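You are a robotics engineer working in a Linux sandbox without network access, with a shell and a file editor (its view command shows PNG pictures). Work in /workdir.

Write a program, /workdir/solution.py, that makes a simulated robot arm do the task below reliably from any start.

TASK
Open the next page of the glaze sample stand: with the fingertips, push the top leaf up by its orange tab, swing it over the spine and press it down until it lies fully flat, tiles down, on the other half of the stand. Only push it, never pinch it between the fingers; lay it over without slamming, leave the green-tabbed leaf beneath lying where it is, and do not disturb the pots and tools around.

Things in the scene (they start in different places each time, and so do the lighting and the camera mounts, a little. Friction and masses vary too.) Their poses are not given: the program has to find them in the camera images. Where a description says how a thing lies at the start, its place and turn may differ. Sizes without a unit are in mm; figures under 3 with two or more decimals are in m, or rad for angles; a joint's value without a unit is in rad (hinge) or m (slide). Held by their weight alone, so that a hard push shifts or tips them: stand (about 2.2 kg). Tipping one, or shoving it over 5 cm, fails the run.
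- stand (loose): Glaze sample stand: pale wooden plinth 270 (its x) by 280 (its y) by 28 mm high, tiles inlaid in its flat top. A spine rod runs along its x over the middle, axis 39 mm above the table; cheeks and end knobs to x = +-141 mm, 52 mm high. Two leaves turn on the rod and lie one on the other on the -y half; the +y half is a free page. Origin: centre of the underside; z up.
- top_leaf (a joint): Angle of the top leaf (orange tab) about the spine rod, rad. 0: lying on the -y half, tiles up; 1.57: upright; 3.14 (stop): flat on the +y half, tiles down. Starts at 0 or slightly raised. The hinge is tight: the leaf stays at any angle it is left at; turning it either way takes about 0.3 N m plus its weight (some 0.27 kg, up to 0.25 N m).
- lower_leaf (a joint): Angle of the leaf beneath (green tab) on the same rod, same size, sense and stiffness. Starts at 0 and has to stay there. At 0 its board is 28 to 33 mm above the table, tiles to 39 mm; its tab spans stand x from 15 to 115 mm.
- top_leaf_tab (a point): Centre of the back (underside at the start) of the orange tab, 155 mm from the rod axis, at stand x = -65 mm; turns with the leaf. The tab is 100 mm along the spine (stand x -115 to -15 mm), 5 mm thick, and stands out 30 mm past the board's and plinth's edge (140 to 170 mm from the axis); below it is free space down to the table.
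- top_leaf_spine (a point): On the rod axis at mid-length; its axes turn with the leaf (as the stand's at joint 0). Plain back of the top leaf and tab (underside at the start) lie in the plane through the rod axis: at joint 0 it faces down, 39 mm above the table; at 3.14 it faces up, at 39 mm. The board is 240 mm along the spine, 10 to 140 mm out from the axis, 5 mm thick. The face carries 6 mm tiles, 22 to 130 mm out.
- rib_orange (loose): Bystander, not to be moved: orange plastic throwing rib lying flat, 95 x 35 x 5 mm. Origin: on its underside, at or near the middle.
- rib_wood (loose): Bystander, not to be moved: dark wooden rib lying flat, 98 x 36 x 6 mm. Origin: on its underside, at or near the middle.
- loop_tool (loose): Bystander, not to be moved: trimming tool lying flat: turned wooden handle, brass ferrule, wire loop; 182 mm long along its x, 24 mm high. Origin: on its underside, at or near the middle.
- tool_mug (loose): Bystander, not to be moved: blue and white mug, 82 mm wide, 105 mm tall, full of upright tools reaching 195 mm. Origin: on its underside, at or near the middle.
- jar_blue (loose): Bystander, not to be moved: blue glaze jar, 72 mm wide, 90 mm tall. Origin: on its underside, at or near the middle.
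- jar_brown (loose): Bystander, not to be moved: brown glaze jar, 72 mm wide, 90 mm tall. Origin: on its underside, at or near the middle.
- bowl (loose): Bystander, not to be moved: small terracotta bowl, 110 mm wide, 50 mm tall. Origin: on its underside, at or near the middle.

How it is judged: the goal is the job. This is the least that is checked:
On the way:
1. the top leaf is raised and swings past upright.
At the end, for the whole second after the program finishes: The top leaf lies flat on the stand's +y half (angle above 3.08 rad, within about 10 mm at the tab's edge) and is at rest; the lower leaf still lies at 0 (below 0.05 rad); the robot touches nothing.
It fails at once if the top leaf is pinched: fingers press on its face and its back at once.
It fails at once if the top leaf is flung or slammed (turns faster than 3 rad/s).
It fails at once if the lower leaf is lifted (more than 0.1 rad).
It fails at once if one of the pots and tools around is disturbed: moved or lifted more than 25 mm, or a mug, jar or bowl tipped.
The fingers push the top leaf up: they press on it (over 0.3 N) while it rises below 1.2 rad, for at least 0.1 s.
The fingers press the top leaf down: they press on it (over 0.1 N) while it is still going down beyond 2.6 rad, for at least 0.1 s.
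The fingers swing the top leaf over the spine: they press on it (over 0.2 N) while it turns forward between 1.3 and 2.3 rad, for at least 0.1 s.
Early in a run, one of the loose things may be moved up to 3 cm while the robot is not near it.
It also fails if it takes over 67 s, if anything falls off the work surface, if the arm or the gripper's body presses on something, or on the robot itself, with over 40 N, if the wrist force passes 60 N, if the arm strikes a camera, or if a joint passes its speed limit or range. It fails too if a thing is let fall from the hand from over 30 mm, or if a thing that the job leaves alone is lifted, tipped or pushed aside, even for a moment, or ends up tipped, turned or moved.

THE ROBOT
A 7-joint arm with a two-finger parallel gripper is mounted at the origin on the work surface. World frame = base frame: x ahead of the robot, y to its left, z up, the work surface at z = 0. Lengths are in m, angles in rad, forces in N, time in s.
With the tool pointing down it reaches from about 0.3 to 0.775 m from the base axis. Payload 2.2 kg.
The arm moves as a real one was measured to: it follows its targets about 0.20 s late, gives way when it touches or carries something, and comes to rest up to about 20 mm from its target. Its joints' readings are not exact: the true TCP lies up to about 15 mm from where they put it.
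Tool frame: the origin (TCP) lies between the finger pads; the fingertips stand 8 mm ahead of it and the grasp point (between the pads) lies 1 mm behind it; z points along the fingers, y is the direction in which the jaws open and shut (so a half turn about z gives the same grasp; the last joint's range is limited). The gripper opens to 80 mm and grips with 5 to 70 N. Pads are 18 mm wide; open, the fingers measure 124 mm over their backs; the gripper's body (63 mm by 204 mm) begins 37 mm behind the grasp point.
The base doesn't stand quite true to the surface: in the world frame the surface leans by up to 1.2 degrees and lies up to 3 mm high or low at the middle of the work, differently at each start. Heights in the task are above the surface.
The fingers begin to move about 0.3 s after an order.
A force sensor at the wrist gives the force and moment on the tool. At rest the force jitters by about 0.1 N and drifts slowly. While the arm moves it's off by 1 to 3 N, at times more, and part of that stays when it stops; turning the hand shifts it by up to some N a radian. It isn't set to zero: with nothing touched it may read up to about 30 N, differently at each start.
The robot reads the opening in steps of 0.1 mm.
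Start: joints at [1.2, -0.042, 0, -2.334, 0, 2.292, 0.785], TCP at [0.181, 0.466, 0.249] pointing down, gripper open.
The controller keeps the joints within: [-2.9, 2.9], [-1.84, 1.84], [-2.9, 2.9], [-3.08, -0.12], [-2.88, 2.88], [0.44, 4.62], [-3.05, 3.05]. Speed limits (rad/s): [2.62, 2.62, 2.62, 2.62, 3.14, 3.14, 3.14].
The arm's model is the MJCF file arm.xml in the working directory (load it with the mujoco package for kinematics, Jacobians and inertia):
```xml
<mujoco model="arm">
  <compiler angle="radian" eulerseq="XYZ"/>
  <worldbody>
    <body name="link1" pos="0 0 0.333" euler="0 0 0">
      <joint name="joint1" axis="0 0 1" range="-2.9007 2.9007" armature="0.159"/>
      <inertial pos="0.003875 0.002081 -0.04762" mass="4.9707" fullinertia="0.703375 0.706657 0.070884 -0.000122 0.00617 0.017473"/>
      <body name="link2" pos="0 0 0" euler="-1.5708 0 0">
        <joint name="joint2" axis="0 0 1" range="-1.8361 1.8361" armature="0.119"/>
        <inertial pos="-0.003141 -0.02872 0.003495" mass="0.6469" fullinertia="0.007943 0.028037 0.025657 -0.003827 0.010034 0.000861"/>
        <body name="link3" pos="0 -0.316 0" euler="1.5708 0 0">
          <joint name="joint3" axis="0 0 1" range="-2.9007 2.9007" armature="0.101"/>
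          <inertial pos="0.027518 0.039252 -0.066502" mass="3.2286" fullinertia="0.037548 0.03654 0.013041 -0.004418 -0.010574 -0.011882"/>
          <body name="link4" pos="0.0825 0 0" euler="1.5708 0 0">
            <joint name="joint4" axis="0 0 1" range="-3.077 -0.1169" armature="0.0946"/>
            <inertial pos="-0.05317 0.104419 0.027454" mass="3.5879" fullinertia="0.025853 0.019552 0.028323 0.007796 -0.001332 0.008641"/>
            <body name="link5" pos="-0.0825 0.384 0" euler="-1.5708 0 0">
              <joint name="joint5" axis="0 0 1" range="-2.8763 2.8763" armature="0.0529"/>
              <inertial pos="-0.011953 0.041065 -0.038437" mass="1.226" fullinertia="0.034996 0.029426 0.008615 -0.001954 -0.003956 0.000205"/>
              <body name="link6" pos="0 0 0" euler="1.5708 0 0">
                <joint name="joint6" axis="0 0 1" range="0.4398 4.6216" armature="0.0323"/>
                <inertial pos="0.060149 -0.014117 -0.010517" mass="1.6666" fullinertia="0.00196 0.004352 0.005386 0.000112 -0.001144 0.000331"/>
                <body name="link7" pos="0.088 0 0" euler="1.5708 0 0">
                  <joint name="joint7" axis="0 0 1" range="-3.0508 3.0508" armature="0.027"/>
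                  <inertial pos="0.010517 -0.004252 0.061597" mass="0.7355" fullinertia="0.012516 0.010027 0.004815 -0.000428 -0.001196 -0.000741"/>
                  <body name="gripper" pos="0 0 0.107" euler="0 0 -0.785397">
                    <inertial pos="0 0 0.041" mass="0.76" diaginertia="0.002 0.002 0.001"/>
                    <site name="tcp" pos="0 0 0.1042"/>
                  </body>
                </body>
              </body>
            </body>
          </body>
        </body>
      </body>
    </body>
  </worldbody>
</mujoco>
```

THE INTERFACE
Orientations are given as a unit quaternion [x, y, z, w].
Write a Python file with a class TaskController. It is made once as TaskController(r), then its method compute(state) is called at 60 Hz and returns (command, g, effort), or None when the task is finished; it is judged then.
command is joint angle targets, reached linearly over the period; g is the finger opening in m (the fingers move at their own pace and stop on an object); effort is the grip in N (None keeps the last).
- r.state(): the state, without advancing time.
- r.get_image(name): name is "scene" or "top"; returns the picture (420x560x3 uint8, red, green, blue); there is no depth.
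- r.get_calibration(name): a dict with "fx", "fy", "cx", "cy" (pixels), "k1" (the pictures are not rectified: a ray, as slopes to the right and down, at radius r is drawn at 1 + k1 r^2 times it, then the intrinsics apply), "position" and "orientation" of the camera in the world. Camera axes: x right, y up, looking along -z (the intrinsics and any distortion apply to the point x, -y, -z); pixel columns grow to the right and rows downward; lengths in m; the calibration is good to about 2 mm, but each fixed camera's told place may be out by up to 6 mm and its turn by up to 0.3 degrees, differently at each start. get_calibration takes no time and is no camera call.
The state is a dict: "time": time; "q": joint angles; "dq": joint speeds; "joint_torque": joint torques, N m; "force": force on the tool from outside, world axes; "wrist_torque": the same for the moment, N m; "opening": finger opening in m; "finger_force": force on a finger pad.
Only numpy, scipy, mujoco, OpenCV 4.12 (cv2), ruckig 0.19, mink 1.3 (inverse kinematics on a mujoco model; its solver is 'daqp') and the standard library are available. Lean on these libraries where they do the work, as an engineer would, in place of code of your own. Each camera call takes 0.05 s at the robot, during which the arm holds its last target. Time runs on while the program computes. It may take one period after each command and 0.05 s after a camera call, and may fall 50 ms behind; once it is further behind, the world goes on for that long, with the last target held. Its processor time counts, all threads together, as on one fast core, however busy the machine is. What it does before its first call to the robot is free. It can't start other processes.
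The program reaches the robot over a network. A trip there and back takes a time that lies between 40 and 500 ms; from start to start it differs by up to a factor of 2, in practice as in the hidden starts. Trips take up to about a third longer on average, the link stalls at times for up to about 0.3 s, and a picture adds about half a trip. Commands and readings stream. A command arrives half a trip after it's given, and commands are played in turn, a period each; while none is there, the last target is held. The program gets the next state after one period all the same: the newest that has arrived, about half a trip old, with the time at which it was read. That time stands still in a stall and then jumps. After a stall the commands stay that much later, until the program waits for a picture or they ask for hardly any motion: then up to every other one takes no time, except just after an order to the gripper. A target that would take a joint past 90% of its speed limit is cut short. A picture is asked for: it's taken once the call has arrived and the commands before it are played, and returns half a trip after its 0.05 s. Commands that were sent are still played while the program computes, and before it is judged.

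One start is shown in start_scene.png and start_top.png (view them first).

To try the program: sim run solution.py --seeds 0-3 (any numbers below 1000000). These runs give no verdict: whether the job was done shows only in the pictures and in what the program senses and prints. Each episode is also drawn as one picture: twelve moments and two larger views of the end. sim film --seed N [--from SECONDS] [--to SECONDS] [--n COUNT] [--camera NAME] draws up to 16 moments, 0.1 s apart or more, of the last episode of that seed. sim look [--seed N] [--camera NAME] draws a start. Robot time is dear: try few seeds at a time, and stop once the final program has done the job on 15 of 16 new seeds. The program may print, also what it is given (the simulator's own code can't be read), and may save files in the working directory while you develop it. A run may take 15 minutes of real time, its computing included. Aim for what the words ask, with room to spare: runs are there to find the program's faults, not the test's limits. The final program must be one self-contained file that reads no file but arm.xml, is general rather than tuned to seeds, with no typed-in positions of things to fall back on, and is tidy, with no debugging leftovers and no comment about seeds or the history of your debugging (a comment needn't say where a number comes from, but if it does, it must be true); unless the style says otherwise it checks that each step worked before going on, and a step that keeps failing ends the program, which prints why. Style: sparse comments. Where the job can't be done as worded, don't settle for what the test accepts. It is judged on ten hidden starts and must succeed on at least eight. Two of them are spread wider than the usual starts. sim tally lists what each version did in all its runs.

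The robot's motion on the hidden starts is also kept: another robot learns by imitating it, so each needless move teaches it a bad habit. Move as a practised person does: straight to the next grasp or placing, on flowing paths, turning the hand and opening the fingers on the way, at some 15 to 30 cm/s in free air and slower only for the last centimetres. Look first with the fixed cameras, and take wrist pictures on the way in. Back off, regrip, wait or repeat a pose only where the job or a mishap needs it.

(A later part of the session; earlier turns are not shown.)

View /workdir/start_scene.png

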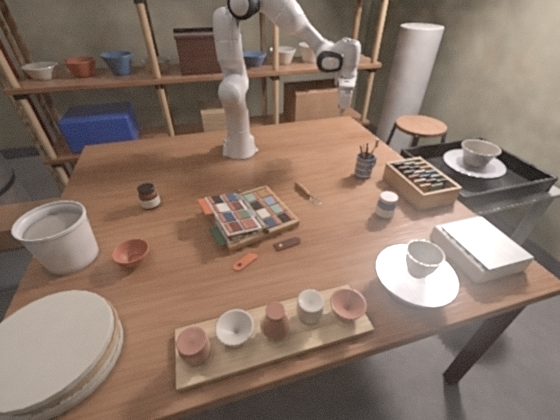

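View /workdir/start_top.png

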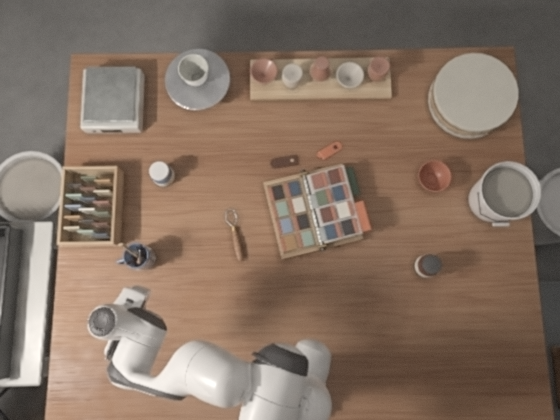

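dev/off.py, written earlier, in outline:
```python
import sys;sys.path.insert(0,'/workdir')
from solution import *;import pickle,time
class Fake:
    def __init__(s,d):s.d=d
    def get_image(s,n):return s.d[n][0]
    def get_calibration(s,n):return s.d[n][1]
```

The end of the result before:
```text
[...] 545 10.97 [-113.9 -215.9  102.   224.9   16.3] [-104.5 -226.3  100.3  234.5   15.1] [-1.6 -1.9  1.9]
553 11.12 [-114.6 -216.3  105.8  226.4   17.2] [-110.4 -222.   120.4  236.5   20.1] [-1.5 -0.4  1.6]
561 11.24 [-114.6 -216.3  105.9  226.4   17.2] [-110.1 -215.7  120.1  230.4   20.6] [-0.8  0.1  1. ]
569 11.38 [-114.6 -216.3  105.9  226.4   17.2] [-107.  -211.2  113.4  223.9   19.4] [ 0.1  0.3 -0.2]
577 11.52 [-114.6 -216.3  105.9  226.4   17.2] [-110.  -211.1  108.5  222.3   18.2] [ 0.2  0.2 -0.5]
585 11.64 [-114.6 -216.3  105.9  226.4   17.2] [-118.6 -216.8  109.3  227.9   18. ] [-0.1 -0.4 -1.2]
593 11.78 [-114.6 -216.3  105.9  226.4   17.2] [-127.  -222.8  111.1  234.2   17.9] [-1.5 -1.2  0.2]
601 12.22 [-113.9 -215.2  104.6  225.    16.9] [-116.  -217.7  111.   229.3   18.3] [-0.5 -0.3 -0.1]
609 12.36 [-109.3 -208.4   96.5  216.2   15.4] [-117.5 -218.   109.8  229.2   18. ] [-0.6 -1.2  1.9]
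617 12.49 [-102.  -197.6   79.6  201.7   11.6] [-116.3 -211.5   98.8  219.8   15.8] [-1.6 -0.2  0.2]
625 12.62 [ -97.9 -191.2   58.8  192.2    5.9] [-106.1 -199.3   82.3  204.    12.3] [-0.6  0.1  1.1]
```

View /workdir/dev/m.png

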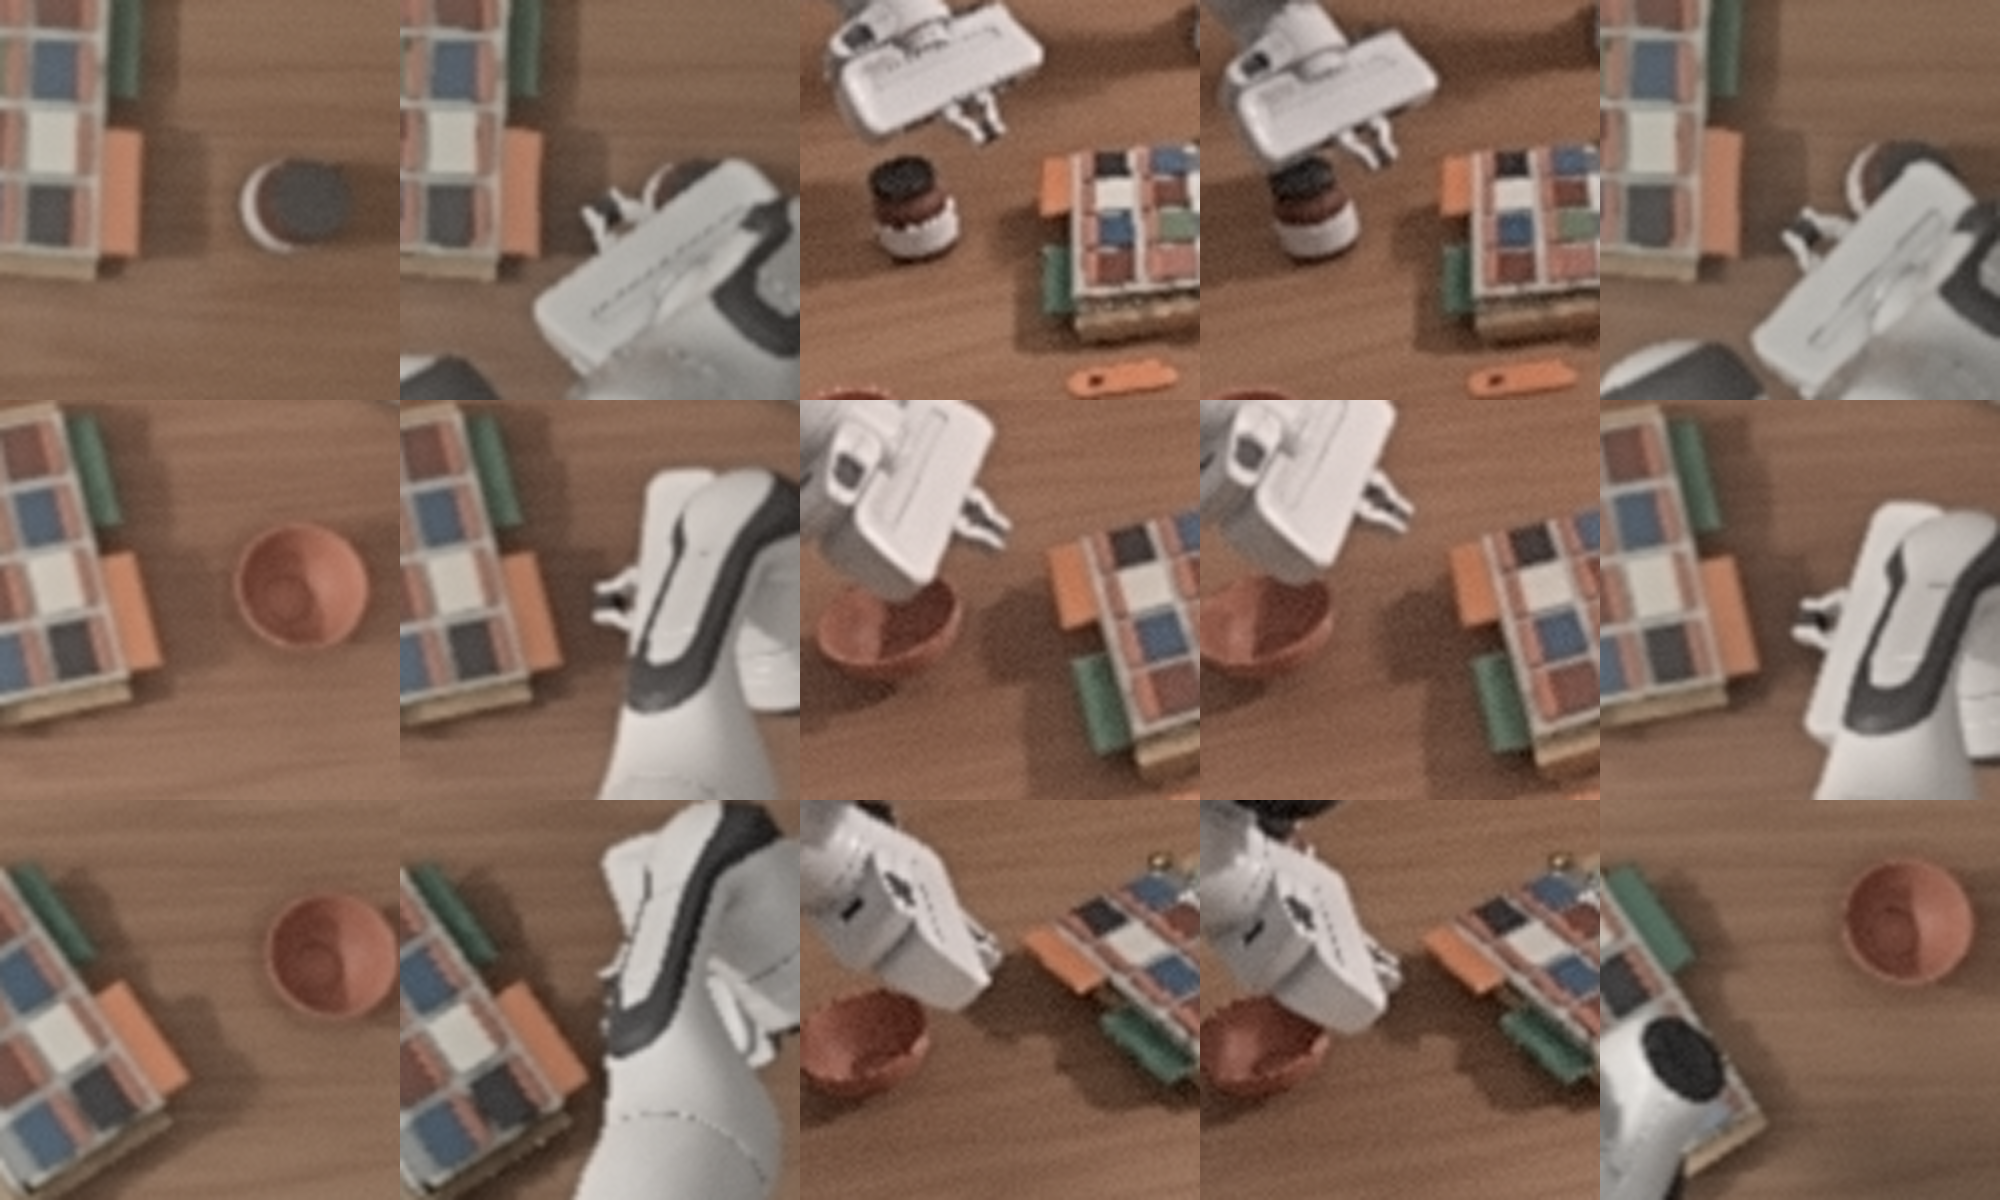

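```bash
cd /workdir/dev; cat > dyn.py <<'E'
from off import *
from multiprocessing import Pool
def model(P):
    kp,kd,fr,bias=P[:7],P[7:14],P[14:21],P[21:28]
    s=mujoco.MjSpec.from_file('arm.xml');s.option.gravity=[0,0,0];s.option.timestep=1/240;s.option.integrator=mujoco.mjtIntegrator.mjINT_IMPLICITFAST
    for j,J in enumerate(s.joints):
        J.damping=kd[j]*kp[j] if np.isscalar(J.damping) else [kd[j]*kp[j],0,0];J.frictionloss=fr[j]*kp[j];J.solimp_friction=[.99,.999,.001,.5,2];J.solref_friction=[.01,1]
        a=s.add_actuator(target=J.name,trntype=mujoco.mjtTrn.mjTRN_JOINT);a.set_to_position(kp=kp[j])
    return s.compile()
def roll(m,P,c,q0):
    from mujoco import rollout
    from scipy.signal import lfilter
    d=mujoco.MjData(m);t=np.arange(len(c)*4)/4;u=np.stack([np.interp(t-P[28],np.arange(len(c)),c[:,j]) for j in range(7)],1)
    k=1-np.exp(-1/240/P[29]);u=lfilter([k],[1,k-1],u-u[0],axis=0)+u[0]-P[21:28]
    st,_=rollout.rollout(m,d,np.r_[0,q0,np.zeros(7)],u);return st[0,::4,1:8]
L=[]
for f,ex in(('185587',95),('197736',95),('172446',95),('133117',90),('151544',45),('177229',135),('152521',35)):
    p,o,log,pics=pickle.load(open(f'cap/r{f}.pkl','rb'));c=np.array([l[0] for l in log]);q=np.array([l[2]['q'] for l in log]);t=np.array([l[2]['time'] for l in log]);k=pics[1]['k']
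    idx=[];
    for i in range(k+ex):
        if i in [d['k'] for d in pics[1:]]: idx+=[i-1]*int(round((t[i+6]-t[i-6])*60-12))
        idx.append(i)
    idx=np.array(idx);ok=np.r_[True,np.diff(idx)>0];ok[:8]=False
    for i in np.where(~ok)[0]: ok[i:i+1]=False
    L.append((c[idx],q[idx],ok))
W=np.array([1,1,1,1,.5,.5,.3])
def res(P):
    m=model(P);o=[]
    for i,(c,q,ok) in enumerate(L):
        Q=P.copy();Q[28]=P[30+i];o.append(((roll(m,Q,c,q[0])-q)*W)[ok])
    return np.vstack(o)
def rr(P): return res(P).ravel()
if __name__=='__main__':
  P0=np.r_[200,150,150,100,50,30,20, .13,.18,.12,.18,.12,.15,.12, .012,.019,.006,.019,.017,.023,.016, -.005,-.012,.01,.002,.002,-.003,.003, 5,.02,[5]*len(L)]
  sc=np.r_[P0[:7]*.05,[.005]*7,[.001]*14,.3,.003,[.3]*len(L)]
  with Pool(4) as pool:
    def jac(x):
        r=pool.map(rr,[P0+(x+s*d)*sc for d in np.eye(len(x)) for s in(1,-1)]);return (np.array(r[::2])-np.array(r[1::2])).T/2
    lo=(np.r_[P0[:7]*.1,[.02]*7,[.001]*7,[-.05]*7,0,.004,[.5]*len(L)]-P0)/sc
    r=least_squares(lambda x:rr(P0+x*sc),np.zeros(len(P0)),jac,bounds=(lo,np.inf),max_nfev=25,loss='soft_l1',f_scale=.004)
  P=P0+r.x*sc;np.set_printoptions(precision=4);print(P[:28].reshape(4,7),P[28:]);print(res(P0).std(0)/W,res(P).std(0)/W);np.save('dyn.npy',P)
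E
OMP_NUM_THREADS=1 python dyn.py
```

```text
[[ 702.8772  184.1154  300.1293 1482.8181   36.9775  207.0973    5.3159]
 [   0.02      0.0929    0.0332    0.1002    0.0268    0.0313    0.0469]
 [   0.0114    0.0177    0.0055    0.0177    0.0188    0.0238    0.0143]
 [  -0.0037   -0.011     0.0119    0.0064    0.0013   -0.0074    0.0099]] [90.1009  0.165   3.5251  3.4446  3.4916 15.2191  3.5874  6.2478  3.5198]
[0.0289 0.0413 0.0074 0.051  0.023  0.0222 0.0517] [0.0113 0.0188 0.0053 0.023  0.0057 0.0146 0.0147]
```

```bash
cd /workdir/dev; cat > dy2.py <<'E'
from off import *
from scipy.signal import lfilter
m=mujoco.MjModel.from_xml_path('arm.xml');d=mujoco.MjData(m)
for f in('185587','197736','172446','133117','151544','177229','152521'):
    p,o,log,pics=pickle.load(open(f'cap/r{f}.pkl','rb'));t=np.array([l[2]['time'] for l in log]);dt=np.diff(t);print(f,[x['k'] for x in pics],[(int(i),round(float(dt[i]),2)) for i in np.where(dt>.04)[0]])
for f in('185587','197736','172446'):
    p,log,pics=pickle.load(open(f'cap/h{f}.pkl','rb'));c=np.array([l[0] for l in log]);G=lambda n:np.array([l[1][n] for l in log]);q,dq,tau=G('q'),G('dq'),G('joint_torque');g=[]
    for a in q: d.qpos=a;mujoco.mj_forward(m,d);g.append(d.qfrc_bias.copy())
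    y=tau-g;k=np.r_[30:295,325:420,445:660,690:780]
    for j in range(7):
        best=[]
        for lag in range(1,9):
          for T in(.001,.03,.06,.1,.15):
            a=1-np.exp(-DT/T);u=lfilter([a],[1,a-1],c[:,j]-c[0,j])+c[0,j]
            X=np.c_[u[k-lag]-q[k,j],dq[k,j],np.tanh(dq[k,j]/.01),k*0+1];w=np.linalg.lstsq(X,y[k,j])[0];best.append((round(np.std(y[k,j]-X@w),3),lag,T,w))
        print(j,round(y[k,j].std(),2),*min(best,key=lambda b:b[0]))
E
python dy2.py
```

```text
185587 [0, 267, 676] [(0, 0.32), (266, 0.24), (267, 0.09), (522, 0.07)]
197736 [0, 247, 635] [(0, 0.43), (246, 0.24), (247, 0.11)]
172446 [0, 250, 639] [(0, 0.27), (249, 0.25), (250, 0.17)]
133117 [0, 280, 671] [(0, 0.27), (62, 0.23), (279, 0.46), (280, 0.11)]
151544 [0, 280, 477, 576, 970, 1162, 1364] [(0, 0.26), (279, 0.25), (280, 0.09), (476, 0.24), (477, 0.07), (575, 0.24), (576, 0.07), (583, 0.17), (969, 0.35), (1161, 0.25), (1162, 0.13), (1249, 0.1)]
177229 [0, 301, 331, 404, 507, 595, 991] [(0, 0.32), (103, 0.06), (208, 0.22), (300, 0.47), (301, 0.09), (330, 0.26), (403, 0.26), (404, 0.11), (506, 0.27), (594, 0.27), (595, 0.08)]
152521 [0, 261, 327, 385, 441, 505, 550] [(0, 0.3), (260, 0.24), (261, 0.11), (295, 0.05), (326, 0.27), (384, 0.25), (385, 0.13), (440, 0.25), (480, 0.06), (504, 0.29), (505, 0.08)]
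0 0.36 0.143 1 0.001 [28.561 -6.326 -0.016 -0.575]
1 1.89 0.48 5 0.06 [ 70.866 -12.493  -0.096  -0.621]
2 0.62 0.254 1 0.1 [53.996 -4.193  0.203 -0.428]
3 0.65 0.355 2 0.15 [13.83  -2.028  0.507  0.89 ]
4 0.56 0.112 8 0.03 [37.585 -3.16   0.028  0.1  ]
5 0.61 0.15 7 0.03 [33.228 -8.086  0.172  0.12 ]
6 0.24 0.069 6 0.06 [13.172 -1.267  0.044 -0.031]
0 0.7 0.261 1 0.001 [ 60.886 -12.777   0.181   0.659]
1 4.39 1.024 7 0.03 [121.004 -20.058  -1.03   -0.531]
2 0.89 0.56 1 0.001 [30.125  0.424  0.22   0.544]
3 1.3 0.967 8 0.1 [-41.468   3.818   1.398   1.21 ]
4 0.2 0.189 8 0.1 [34.098 -1.631  0.07   0.333]
5 0.97 0.192 5 0.03 [34.283 -6.636  0.004  0.243]
6 0.17 0.091 7 0.06 [16.424 -1.407  0.087 -0.081]
0 0.35 0.15 1 0.001 [36.405 -8.143 -0.233 -0.922]
1 2.61 0.823 8 0.001 [ 98.51  -16.843  -0.663  -0.951]
2 0.69 0.381 1 0.1 [47.703 -1.895  0.193 -0.286]
3 0.83 0.531 8 0.1 [-7.652  0.265  1.135  1.071]
4 0.16 0.144 8 0.1 [24.155 -1.033  0.074  0.544]
5 0.65 0.188 7 0.03 [31.821 -5.246  0.099  0.254]
6 0.23 0.097 8 0.1 [20.614 -0.617  0.096 -0.016]
```

```bash
cd /workdir/dev; python - <<'E'
s=open('dyn.py').read()
s=s.replace("def roll(m,P,c,q0):","def roll(m,P,c,q0,v0,pre):").replace("np.r_[0,q0,np.zeros(7)],u)","np.r_[0,q0,v0],u[4*pre:])")
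a=s.index("L=[]");b=s.index("W=np")
s=s[:a]+'''L=[]
for f,segs in(('r185587',[(12,266),(276,362),(600,675)]),('r197736',[(12,246),(256,320)]),('r172446',[(12,249),(260,330)]),('r133117',[(150,279),(290,345)]),('r151544',[(12,279),(290,325),(410,476),(490,575),(1010,1161)]),('r177229',[(235,300),(342,403),(545,594),(604,660)]),('r152521',[(12,260),(362,384)]),('h185587',[(12,299),(715,780)]),('h172446',[(12,299),(715,780)])):
    D=pickle.load(open(f'cap/{f}.pkl','rb'));log=D[-2];c=np.array([l[0] for l in log]);q=np.array([l[-1]['q'] for l in log]);dq=np.array([l[-1]['dq'] for l in log]);t=np.array([l[-1]['time'] for l in log])
    for a,b in segs:
        ks=[x['k'] for x in D[-1] if x['k']<=a];k0=max(ks)
        if a-k0<12: c=c.copy();c[k0-25:k0]=c[k0-1]
        idx=np.maximum(np.arange(a-20,b),0);tt=np.arange(b-a)*DT;tt+=np.median(t[a:b]-tt)
        L.append((c[idx],np.stack([np.interp(tt,t[a-3:b+1],q[a-3:b+1,j]) for j in range(7)],1),dq[a]))
'''+s[b:]
s=s.replace("(c,q,ok) in","(c,q,v) in").replace("((roll(m,Q,c,q[0])-q)*W)[ok]","(roll(m,Q,c,q[0],v,20)-q)*W")
s=s.replace("def rr(P): return res(P).ravel()","def rr(P): return np.r_[res(P).ravel(),.01*np.log(P[:7]/[130,140,130,100,35,35,15]),.001*(P[28]-5)]").replace("np.r_[200,150,150,100,50,30,20,","np.r_[130,140,130,100,35,35,15,")
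open('dyn.py','w').write(s)
E
time OMP_NUM_THREADS=1 python dyn.py
```

```text
[[ 561.1272  134.3642  530.1306 1082.4703   52.4209 1020.5343   10.4083]
 [   0.0617    0.1333    0.0592    0.1435    0.0678    0.0747    0.0868]
 [   0.0124    0.0196    0.007     0.0202    0.0197    0.027     0.0154]
 [  -0.0049   -0.0129    0.0108    0.0037    0.0022   -0.0041    0.005 ]] [ 5.      0.088   5.2777  4.6065  8.8707  5.2583  3.7167  5.2809  3.2184 17.8141  0.6049  5.3573  5.8892  6.1461  5.8857  5.4939 22.0018  6.9541  3.7367  2.5905  5.265   0.5     5.497   5.9018
  5.333   2.3459]
[0.013  0.0289 0.0064 0.0362 0.0088 0.0153 0.0222] [0.0055 0.006  0.0048 0.0083 0.0041 0.0093 0.0076]

real	0m45.442s
user	2m42.609s
sys	0m0.724s
```

```bash
cd /workdir/dev; cat > pl2.py <<'E'
from off import *
im=np.full((6*220,1800,3),255,np.uint8)
for n,(f,a,b) in enumerate(eval(sys.argv[1])):
  p,o,log,pics=pickle.load(open(f'cap/r{f}.pkl','rb'));c=np.array([l[0] for l in log]);r=np.array([l[1] for l in log]);q=np.array([l[2]['q'] for l in log])
  for j in range(6):
    mid=np.median(r[a:b,j]);cv2.putText(im,f'j{j+1} {mid:.2f}',(n*600,j*220+15),0,.5,(0,0,0))
    for y,col in((c[a:b,j],(255,0,0)),(q[a+5:b+5,j],(0,0,255)),(r[a:b,j],(0,160,0))):
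        cv2.polylines(im,[np.c_[n*600+np.arange(len(y))*590/(b-a),j*220+110-np.clip(y-mid,-.11,.11)*1000].astype(np.int32)],False,col)
cv2.imwrite('m.png',im)
E
python pl2.py "[(177229,215,300),(151544,215,280),(151544,290,420)]"
```

View /workdir/dev/m.png

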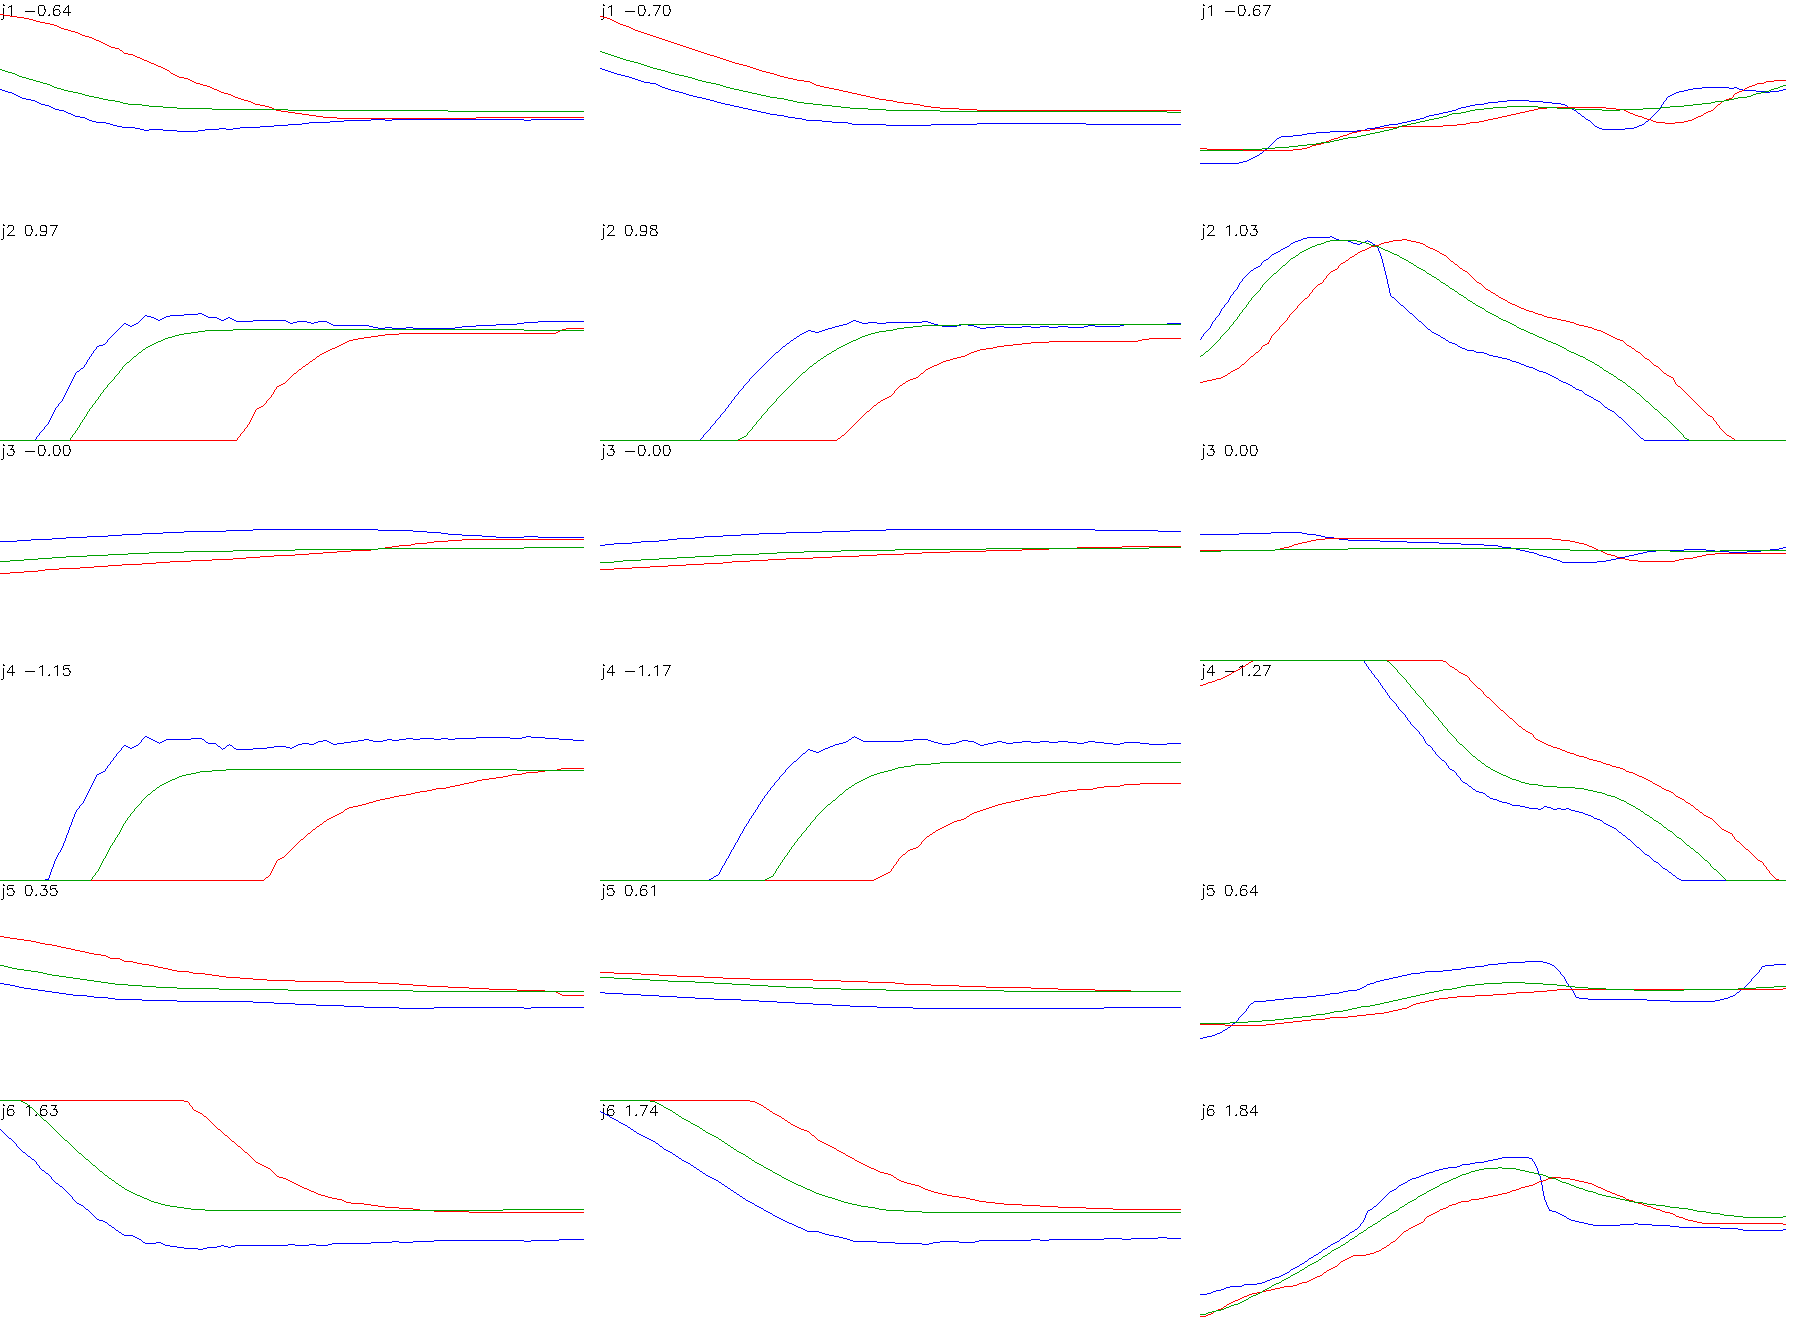

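```bash
cd /workdir/dev; cat > dy3.py <<'E'
from off import *
from scipy.ndimage import gaussian_filter1d as gf
m=mujoco.MjModel.from_xml_path('arm.xml');d=mujoco.MjData(m);S=[]
for f,segs in(('r185587',[(12,266),(276,520),(600,675)]),('r197736',[(12,246),(256,530),(575,634)]),('r172446',[(12,249),(260,520),(590,638)]),('r133117',[(12,60),(290,540),(620,670)]),('r151544',[(12,279),(290,325),(350,476),(490,575),(700,850),(1010,1161)]),('r177229',[(12,100),(342,403),(545,594),(604,860)]),('r152521',[(12,260)]),('h185587',[(12,299),(315,425),(440,530),(715,780)]),('h172446',[(12,299),(315,425),(440,520),(715,780)]),('h197736',[(12,299),(315,425),(730,780)])):
    D=pickle.load(open(f'cap/{f}.pkl','rb'));log=D[-2];c=np.array([l[0] for l in log]);G=lambda n:np.array([l[-1][n] for l in log]);q,dq,t,tau=G('q'),G('dq'),G('time'),G('joint_torque')
    g=[]
    for a in q: d.qpos=a;mujoco.mj_forward(m,d);g.append(d.qfrc_bias.copy())
    g=np.array(g);Z={}
    for w in(.0005,.001,.002,.004,.008,.016):
        z=np.zeros(7);o=[z]
        for s in np.diff(q,axis=0): z=np.sign(s)+(z-np.sign(s))*np.exp(-abs(s)/w);o.append(z)
        Z[w]=np.array(o)
    for a,b in segs:
        tt=np.arange(len(t))*DT;k=np.arange(a,b);pos=(t[k]-np.median(t[k]-tt[k]))/DT
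        S.append(dict(f=f,c=c,pos=pos,q=q[k],v=gf(dq,1,axis=0)[k],a=gf(dq,2.5,axis=0,order=1)[k]*60,ext=gf(tau-g,2,axis=0)[k],g=g[k],Z={w:z[k] for w,z in Z.items()},dl=5.))
def XY(s,j,w,v0,dl,full=True):
    y=np.interp(s['pos']-dl,np.arange(len(s['c'])),s['c'][:,j])-s['q'][:,j];v=s['v'][:,j];z=s['Z'][w][:,j]
    return np.c_[v,s['a'][:,j],np.tanh(v/v0),z,v*0+1,s['ext'][:,j]*1e-0,s['g'][:,j]*.1,abs(s['g'][:,j])*z*.1],y
par=[(.002,.05)]*7;co=[None]*7
for it in range(4):
    for j in range(7):
        best=[]
        for w in(.0005,.001,.002,.004,.008,.016):
          for v0 in(.01,.03,.06,.12,.25):
            X,y=map(np.concatenate,zip(*[XY(s,j,w,v0,s['dl']) for s in S]));c=np.linalg.solve(X.T@X+1e-3*np.eye(8),X.T@y);best.append((np.std(y-X@c),w,v0,c))
        e,w,v0,co[j]=min(best,key=lambda b:b[0]);par[j]=(w,v0)
        if it==3:print(j,round(e*1e3,2),w,v0,co[j]*1e3)
    for s in S:
        s['dl']=min(np.arange(2,25,.25),key=lambda dl:sum(np.sum((lambda X,y:y-X@co[j])(*XY(s,j,*par[j],dl))**2) for j in range(7)))
print([(s['f'],float(s['dl'])) for s in S])
im=np.full((2*450,4*450,3),255,np.uint8)
for j in range(7):
    X,y=map(np.concatenate,zip(*[XY(s,j,*par[j],s['dl']) for s in S]));r=y-X[:,[0,1,5,6]]@co[j][[0,1,5,6]]
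    for a,b in zip(X[:,0],r):
        if abs(a)<.45 and abs(b)<.05: cv2.circle(im,(int(j%4*450+225+a*490),int(j//4*450+225-b*4400)),1,(200,0,0),-1)
cv2.imwrite('m.png',im)
E
python dy3.py
```

View /workdir/dev/m.png

```text
0 5.99 0.008 0.25 [152.7     1.293  -4.101   7.478  -3.513   4.711   0.      0.   ]
1 10.38 0.0005 0.01 [217.211  20.839   2.234  11.796 -12.37    1.484  -0.666   0.289]
2 8.73 0.0005 0.01 [117.688  14.342   7.671   1.806   8.125  -0.657 -29.761   4.611]
3 12.17 0.002 0.01 [226.858  16.858   8.916   3.972 -20.015  -0.512  11.774   4.624]
4 4.96 0.016 0.25 [131.367   5.409  11.725   0.43    0.508  21.025  -4.775 -65.886]
5 11.34 0.016 0.01 [160.651   8.683  14.22    4.361  -7.24    5.598  20.9     3.347]
6 7.43 0.008 0.12 [  163.548     6.59     -1.905     5.34     -1.378    43.812 -2095.77  -1784.485]
[('r185587', 5.25), ('r185587', 6.0), ('r185587', 9.25), ('r197736', 5.25), ('r197736', 5.75), ('r197736', 4.75), ('r172446', 5.25), ('r172446', 5.75), ('r172446', 3.75), ('r133117', 5.25), ('r133117', 6.5), ('r133117', 4.75), ('r151544', 5.5), ('r151544', 5.75), ('r151544', 7.25), ('r151544', 5.5), ('r151544', 11.5), ('r151544', 5.75), ('r177229', 6.25), ('r177229', 6.5), ('r177229', 6.5), ('r177229', 7.0), ('r152521', 5.25), ('h185587', 5.5), ('h185587', 7.5), ('h185587', 10.25), ('h185587', 3.75), ('h172446', 5.25), ('h172446', 7.5), ('h172446', 8.5), ('h172446', 4.25), ('h197736', 5.25), ('h197736', 7.0), ('h197736', 16.25)]
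```

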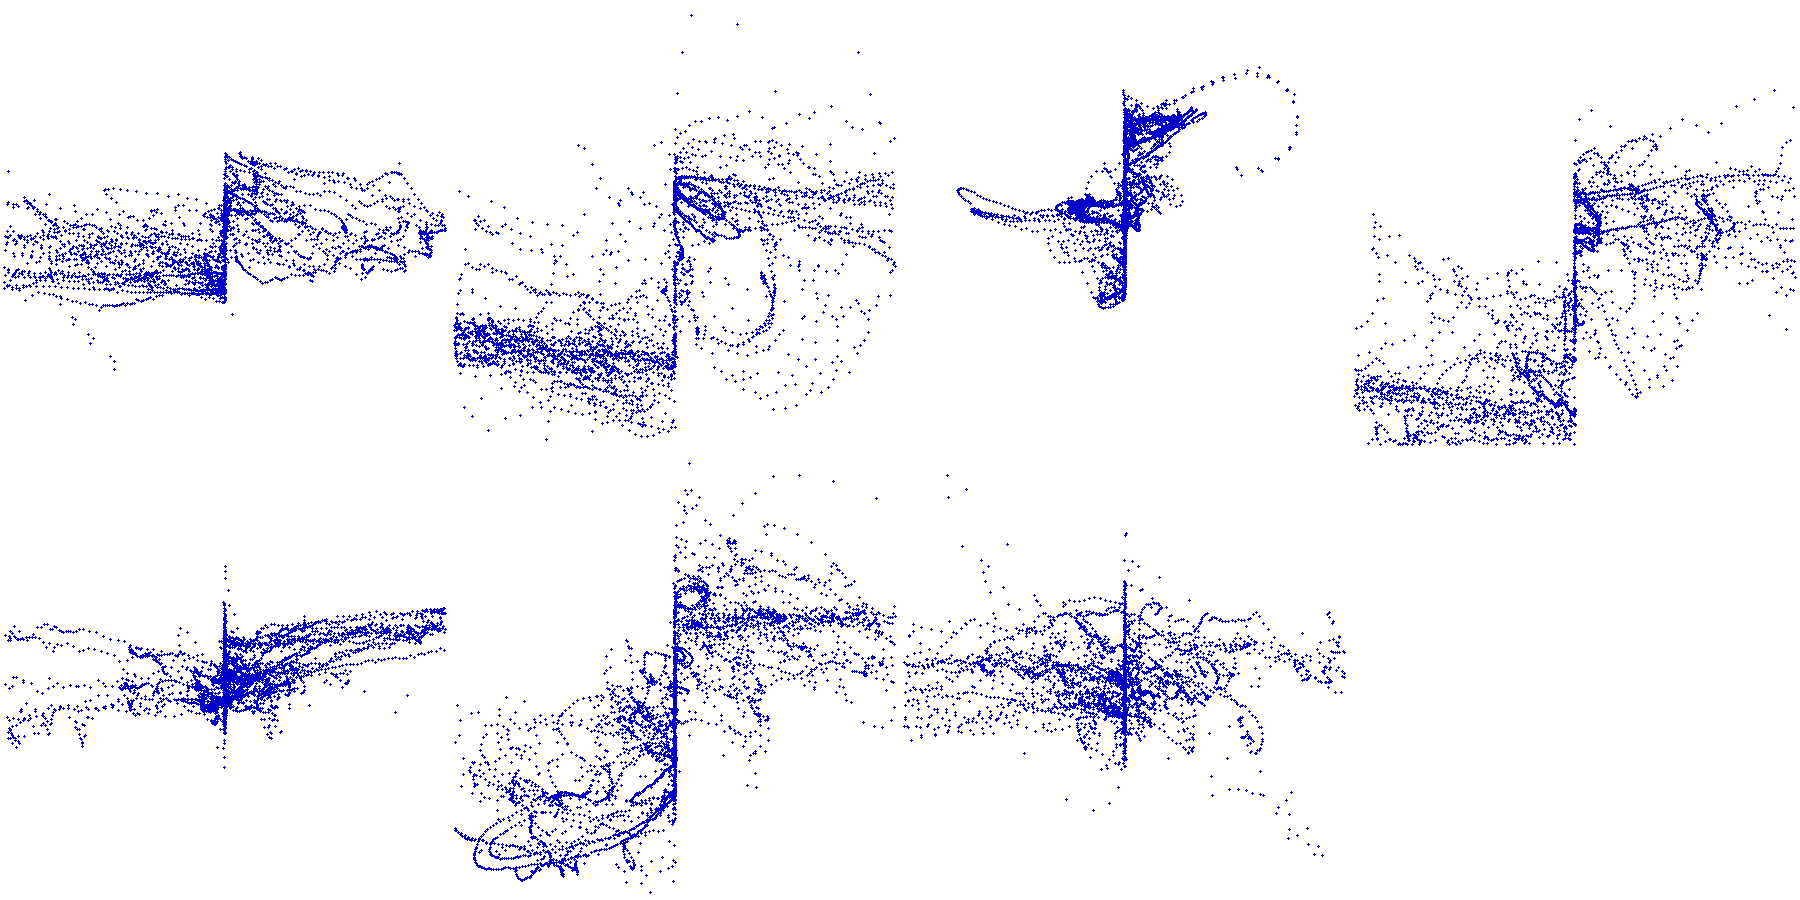

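```bash
cd /workdir/dev; cat > dy4.py <<'E'
src=open('dy3.py').read();exec(src[:src.index('def XY')])
from scipy.signal import lfilter
def jac(q,back):
    d.qpos=q;mujoco.mj_kinematics(m,d);mujoco.mj_comPos(m,d);J=np.zeros((6,7));s=d.site('tcp');mujoco.mj_jac(m,d,J[:3],J[3:],s.xpos-back*s.xmat.reshape(3,3)[:,2],m.body('gripper').id);return J
def XY(s,dl,T,v0):
    a=1-np.exp(-DT/T);c=lfilter([a],[1,a-1],s['c']-s['c'][0],axis=0)+s['c'][0]
    e=np.stack([np.interp(s['pos']-dl,np.arange(len(c)),c[:,j]) for j in range(7)],1)-s['q'];v=s['v'];I=np.eye(7);D=lambda x:x[:,:,None]*I;M=lambda A,x:(A@x[:,:,None])
    X=np.concatenate([D(e),-D(v),-D(np.tanh(v/v0)),D(v*0+1),M(s['A'],e),M(s['B'],e),-M(s['A'],v),-M(s['B'],v)],2);ok=abs(v)>.02
    return (X*Wt[:,None])[ok],(s['ext']*Wt)[ok]
Wt=np.array([1,1,1,1,2,2,3])
for back in(0,.1042):
  for s in S:
    J=np.array([jac(q,back) for q in s['q']]);s['A']=J[:,:3].transpose(0,2,1)@J[:,:3];s['B']=J[:,3:].transpose(0,2,1)@J[:,3:]
  for T in(.001,.04):
    for s in S:s['dl']=5-T*60
    for it in range(4):
        X,y=map(np.concatenate,zip(*[XY(s,s['dl'],T,.005) for s in S]))
        f=np.zeros(32);f[6]=1e3;c=np.linalg.lstsq(X,y)[0]
        for s in S: s['dl']=min(np.arange(1,12,.25),key=lambda dl:(lambda X,y:np.sum((y-X@c)**2))(*XY(s,dl,T,.005)))
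    print(back,T,np.std(y-X@c),np.std(y));print(c[:28].reshape(4,7),c[28:],[float(s['dl']) for s in S])
E
OMP_NUM_THREADS=2 python dy4.py
```

```text
0 0.001 0.42455999529863714 1.8125918649482868
[[51.838 32.191 27.462  5.741 19.348 26.76   3.672]
 [ 8.924  7.292  5.024  2.173  2.69   3.477  0.604]
 [-0.171 -0.252 -0.439 -0.43  -0.362 -0.013 -0.226]
 [-0.048 -0.644  0.099  0.313  0.051  0.028 -0.   ]] [216.363   5.182  22.904   0.601] [5.25, 5.25, 8.75, 5.25, 5.0, 5.75, 5.25, 5.25, 4.75, 5.75, 5.5, 5.75, 5.5, 5.25, 5.5, 6.0, 11.75, 5.25, 6.75, 5.5, 5.25, 5.5, 5.5, 5.25, 2.0, 1.75, 7.25, 5.25, 3.5, 3.25, 4.5, 5.25, 3.75, 11.75]
0 0.04 0.44605852577804916 1.8125918649482868
[[49.632 30.587 28.294  5.098 16.128 23.892  3.471]
 [ 8.833  7.052  5.173  2.022  2.296  3.141  0.583]
 [-0.205 -0.304 -0.421 -0.469 -0.434 -0.097 -0.234]
 [-0.03  -0.703  0.131  0.349  0.072  0.014  0.001]] [205.696   4.743  21.605   0.482] [3.25, 3.25, 6.5, 3.25, 2.75, 3.5, 3.0, 3.0, 2.5, 3.75, 3.25, 3.5, 3.5, 3.25, 3.25, 4.0, 10.5, 3.0, 4.75, 3.25, 3.0, 3.25, 3.25, 3.25, 1.0, 1.0, 5.25, 3.0, 1.5, 1.5, 2.0, 3.0, 1.75, 11.75]
0.1042 0.001 0.3513629970519232 1.8125918649482868
[[27.03  22.734 43.871 11.158 12.552 16.346  4.442]
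 [ 5.406  6.11   7.751  3.501  1.677  2.18   0.726]
 [-0.322 -0.22  -0.137 -0.445 -0.492 -0.278 -0.18 ]
 [-0.129 -0.564  0.134  0.234  0.106 -0.036 -0.002]] [285.952   7.77   30.994   1.041] [5.25, 5.25, 9.0, 5.5, 5.25, 5.5, 5.25, 5.5, 5.0, 6.0, 5.75, 6.0, 5.75, 5.5, 5.75, 5.75, 11.75, 5.5, 7.25, 5.75, 5.75, 6.25, 5.5, 5.25, 3.5, 3.5, 5.75, 5.25, 5.0, 5.25, 4.25, 5.25, 5.0, 11.75]
0.1042 0.04 0.3784363368882229 1.8125918649482868
[[21.975 20.937 43.035  9.393  9.752 14.521  3.727]
 [ 4.785  5.787  7.859  3.108  1.357  1.996  0.626]
 [-0.398 -0.29  -0.146 -0.501 -0.557 -0.341 -0.203]
 [-0.114 -0.633  0.17   0.269  0.121 -0.042 -0.001]] [274.468   6.867  30.122   0.861] [3.25, 3.25, 6.75, 3.25, 3.0, 3.25, 3.25, 3.5, 2.75, 4.0, 3.5, 4.0, 3.75, 3.5, 3.5, 3.75, 10.5, 3.5, 5.0, 3.5, 3.25, 3.75, 3.25, 3.25, 1.25, 1.25, 3.75, 3.25, 3.0, 3.5, 1.75, 3.25, 2.75, 11.75]
```

```bash
cd /workdir/dev; cat > dy5.py <<'E'
from off import *
from multiprocessing import Pool
def model(fr):
    m=mujoco.MjModel.from_xml_path('arm.xml');m.opt.gravity[:]=0;m.opt.timestep=1/240;s=mujoco.MjSpec.from_file('arm.xml');s.option.gravity=[0,0,0];s.option.timestep=1/240
    for j,J in enumerate(s.joints): J.frictionloss=fr[j];J.solimp_friction=[.999,.9999,.001,.5,2];J.solref_friction=[.01,1]
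    return s.compile()
class Sim:
    def __init__(s,P,q,v=0): s.P=P;s.m=model(P[14:21]);s.d=mujoco.MjData(s.m);s.reset(q,v);s.J=np.zeros((6,7))
    def reset(s,q,v): s.d.qpos=q;s.d.qvel=v;mujoco.mj_forward(s.m,s.d)
    def tick(s,U,F=None):
        P,d,J=s.P,s.d,s.J;mujoco.mj_jacSite(s.m,d,J[:3],J[3:],0);A=J[:3].T@J[:3];B=J[3:].T@J[3:];K=np.diag(P[:7])+P[28]*A+P[29]*B;D=np.diag(P[7:14])+P[30]*A+P[31]*B;b=P[21:28]+(0 if F is None else J[:3].T@F)
        for u in U: d.qfrc_applied=K@(u-d.qpos)-D@d.qvel+b;mujoco.mj_step(s.m,d)
L=[]
for f,segs in(('r185587',[(12,266),(276,355)]),('r197736',[(12,246),(256,315)]),('r172446',[(12,249),(260,330)]),('r133117',[(290,345)]),('r151544',[(12,279),(290,325),(410,476),(490,575),(1010,1161)]),('r177229',[(342,403),(545,594),(604,660)]),('r152521',[(12,260)]),('h185587',[(12,299),(315,425),(715,780)]),('h172446',[(12,299),(315,425),(715,780)])):
    D=pickle.load(open(f'cap/{f}.pkl','rb'));log=D[-2];c=np.array([l[0] for l in log]);q=np.array([l[-1]['q'] for l in log]);dq=np.array([l[-1]['dq'] for l in log]);t=np.array([l[-1]['time'] for l in log])
    for a,b in segs:
        k0=max(x['k'] for x in D[-1] if x['k']<=a);cc=c.copy()
        if a-k0<20 and k0: cc[k0-25:k0]=c[k0-1]
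        idx=np.maximum(np.arange(a-20,b),0);tt=np.arange(b-a)*DT;tt+=np.median(t[a:b]-tt)
        L.append((cc[idx],np.stack([np.interp(tt,t[a-3:b+1],q[a-3:b+1,j]) for j in range(7)],1),dq[a]))
W=np.array([1,1,1,1,.5,.5,.3])
def seg(S,i,dl):
    c,q,v=L[i];S.reset(q[0],v);t=20+np.arange(len(q)*4)/4-dl;u=np.stack([np.interp(t,np.arange(len(c)),c[:,j]) for j in range(7)],1).reshape(-1,4,7);o=[]
    for U in u:o.append(S.d.qpos.copy());S.tick(U)
    return (np.array(o)-q)*W
def rr(a):
    P,dl=a;S=Sim(P,np.zeros(7));return np.vstack([seg(S,i,dl[i]) for i in range(len(L))]).ravel()
def bd(a):
    P,i=a;S=Sim(P,np.zeros(7));return min(np.arange(3,9,.2),key=lambda d:np.sum(seg(S,i,d)**2))
if __name__=='__main__':
  P0=np.r_[40,30,50,25,35,25,10, 4,6,5,5,3,2,1, .8,1.2,.6,1,.7,.6,.3, .3,1,-.5,0,0,0,0, 400,15,37,2.];sc=np.r_[P0[:14]*.04,[.03]*14,P0[28:]*.04];P=P0;np.set_printoptions(precision=3)
  with Pool(4) as pool:
   for it in range(3):
    dl=pool.map(bd,[(P,i) for i in range(len(L))]) if it else [5.3]*len(L)
    def jac(x):
        r=pool.map(rr,[(P0+(x+d)*sc,dl) for d in np.vstack([np.zeros(32),np.eye(32)])]);return (np.array(r[1:])-r[0]).T
    r=least_squares(lambda x:rr((P0+x*sc,dl)),(P-P0)/sc,jac,bounds=((np.r_[P0[:21]*.2,[-5]*7,P0[28:]*.2]-P0)/sc,np.inf),max_nfev=9,loss='soft_l1',f_scale=.002)
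    P=P0+r.x*sc;print(P[:28].reshape(4,7),P[28:],np.round(dl,1));print(r.fun.reshape(-1,7).std(0)/W*1e3,flush=True);np.save('dyn.npy',P)
E
time OMP_NUM_THREADS=1 python dy5.py
```

```text
[[24.893 23.719 37.764 19.756 25.624 18.57   5.799]
 [ 3.849  5.452  5.02   5.622  2.899  2.126  0.974]
 [ 0.668  0.715  0.602  0.617  0.626  0.526  0.291]
 [-0.322  0.714 -0.452 -0.509 -0.378  0.06  -0.073]] [267.48   13.738  33.621   2.283] [5.3 5.3 5.3 5.3 5.3 5.3 5.3 5.3 5.3 5.3 5.3 5.3 5.3 5.3 5.3 5.3 5.3 5.3 5.3 5.3 5.3 5.3]
[3.184 4.928 2.03  6.321 4.659 5.591 3.423]
[[47.366 23.958 48.603 10.116 46.047 30.704  8.569]
 [ 7.442  5.894  6.15   3.338  5.856  4.151  1.413]
 [ 0.79   0.465  0.736  0.499  0.949  0.687  0.298]
 [ 0.148  0.89  -0.194 -0.694 -0.419  0.101 -0.052]] [243.269  11.4    26.752   1.701] [5.4 4.6 5.4 5.4 5.4 5.  4.4 5.4 5.6 6.2 6.2 5.4 7.  5.2 6.  5.4 5.6 3.  8.8 5.4 3.  8.8]
[2.37  4.669 1.699 4.805 2.711 5.022 2.874]
[[47.744 24.067 47.936  9.418 47.956 31.427  7.935]
 [ 7.501  5.925  6.088  3.201  6.164  4.317  1.311]
 [ 0.767  0.463  0.727  0.492  0.968  0.672  0.28 ]
 [ 0.19   0.909 -0.174 -0.717 -0.429  0.105 -0.05 ]] [248.289  10.706  27.372   1.61 ] [5.4 5.2 5.4 5.6 5.4 5.2 5.  5.4 5.  5.4 6.  5.2 7.  4.6 7.  5.4 5.6 3.  8.8 5.4 3.  8.8]
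[2.331 4.582 1.696 4.714 2.756 5.043 2.753]

real	0m34.662s
user	1m52.988s
sys	0m0.363s
```

```bash
cd /workdir/dev; python - <<'E'
s=open('dy5.py').read()
s=s.replace("b=P[21:28]+(0 if F is None else J[:3].T@F)","g=grav(d.qpos);b=P[21:28]+J[2]*P[32]+g*P[33]+(0 if F is None else J[:3].T@F);s.m.dof_frictionloss[:]=P[14:21]+P[35]*abs(g)")
s=s.replace("class Sim","GM=mujoco.MjModel.from_xml_path('arm.xml');GD=mujoco.MjData(GM)\ndef grav(q):\n    GD.qpos=q;mujoco.mj_kinematics(GM,GD);mujoco.mj_comPos(GM,GD);mujoco.mj_comVel(GM,GD);o=np.zeros(7);mujoco.mj_rne(GM,GD,0,o);return o\nfrom scipy.signal import lfilter\nclass Sim")
s=s.replace("S.reset(q[0],v);t=20+np.arange(len(q)*4)/4-dl;","S.reset(q[0],v);T=S.P[34];k=1/(1+T*60);c=lfilter([k],[1,k-1],c-c[0],axis=0)+c[0];t=20+np.arange(len(q)*4)/4-dl+T*60;")
s=s.replace("400,15,37,2.];sc=np.r_[P0[:14]*.04,[.03]*14,P0[28:]*.04]","400,15,37,2.,0,0,.02,.002];sc=np.r_[P0[:14]*.04,[.03]*14,P0[28:32]*.04,.1,.002,.003,.001]").replace("np.zeros(32),np.eye(32)","np.zeros(36),np.eye(36)").replace("P0[28:]*.2]","P0[28:32]*.2,-20,-1,0,0]").replace("max_nfev=9","max_nfev=14").replace("range(3)","range(4)")
open('dy5.py','w').write(s)
E
time OMP_NUM_THREADS=1 python dy5.py
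```

```text
[[34.005 27.456 36.107  7.561 31.619 31.554  8.504]
 [ 5.648  6.616  5.007  2.709  4.18   4.308  1.415]
 [ 0.617  0.523  0.559  0.332  0.685  0.66   0.311]
 [-0.061 -0.467 -0.126  0.353 -0.144 -0.007 -0.036]] [268.968  13.037  32.799   2.013  -5.234   0.02    0.      0.006] [5.3 5.3 5.3 5.3 5.3 5.3 5.3 5.3 5.3 5.3 5.3 5.3 5.3 5.3 5.3 5.3 5.3 5.3 5.3 5.3 5.3 5.3]
[1.723 2.921 1.241 3.331 3.155 3.926 3.174]
[[35.698 26.881 37.473  8.279 31.615 30.921  9.532]
 [ 5.857  6.553  5.163  2.829  4.086  4.151  1.588]
 [ 0.643  0.518  0.578  0.357  0.699  0.663  0.332]
 [-0.038 -0.475 -0.118  0.343 -0.146 -0.033 -0.036]] [276.187  14.104  33.061   2.062  -5.534   0.023   0.      0.006] [5.2 5.4 5.4 5.4 5.4 5.  5.8 5.4 5.6 5.4 5.6 5.2 6.4 5.4 7.4 5.4 5.4 5.  8.8 5.4 5.8 8.8]
[1.895 2.61  1.218 2.619 2.456 3.379 2.982]
[[35.569 26.741 38.094  8.969 31.406 30.361  9.983]
 [ 5.839  6.527  5.202  2.985  4.     4.034  1.662]
 [ 0.641  0.523  0.589  0.358  0.707  0.657  0.341]
 [-0.042 -0.482 -0.121  0.345 -0.142 -0.038 -0.037]] [277.919  14.478  33.094   2.092  -5.594   0.023   0.      0.006] [5.4 5.4 5.4 5.4 5.4 5.2 6.  5.4 5.6 5.4 5.8 5.4 6.6 5.4 7.6 5.4 5.4 5.  8.8 5.4 5.8 8.8]
[1.832 2.569 1.213 2.57  2.286 3.308 2.865]
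[[35.715 26.73  38.128  9.252 31.624 30.425  9.903]
 [ 5.862  6.525  5.205  3.058  4.033  4.039  1.65 ]
 [ 0.642  0.525  0.59   0.358  0.709  0.659  0.337]
 [-0.04  -0.484 -0.12   0.343 -0.145 -0.04  -0.037]] [279.193  14.398  33.262   2.076  -5.597   0.023   0.      0.006] [5.4 5.4 5.4 5.6 5.4 5.2 6.  5.4 5.6 5.6 5.8 5.4 6.6 5.4 7.6 5.4 5.4 5.2 8.8 5.4 6.  8.8]
[1.826 2.574 1.204 2.569 2.283 3.3   2.865]

real	1m20.500s
user	4m30.391s
sys	0m0.617s
```

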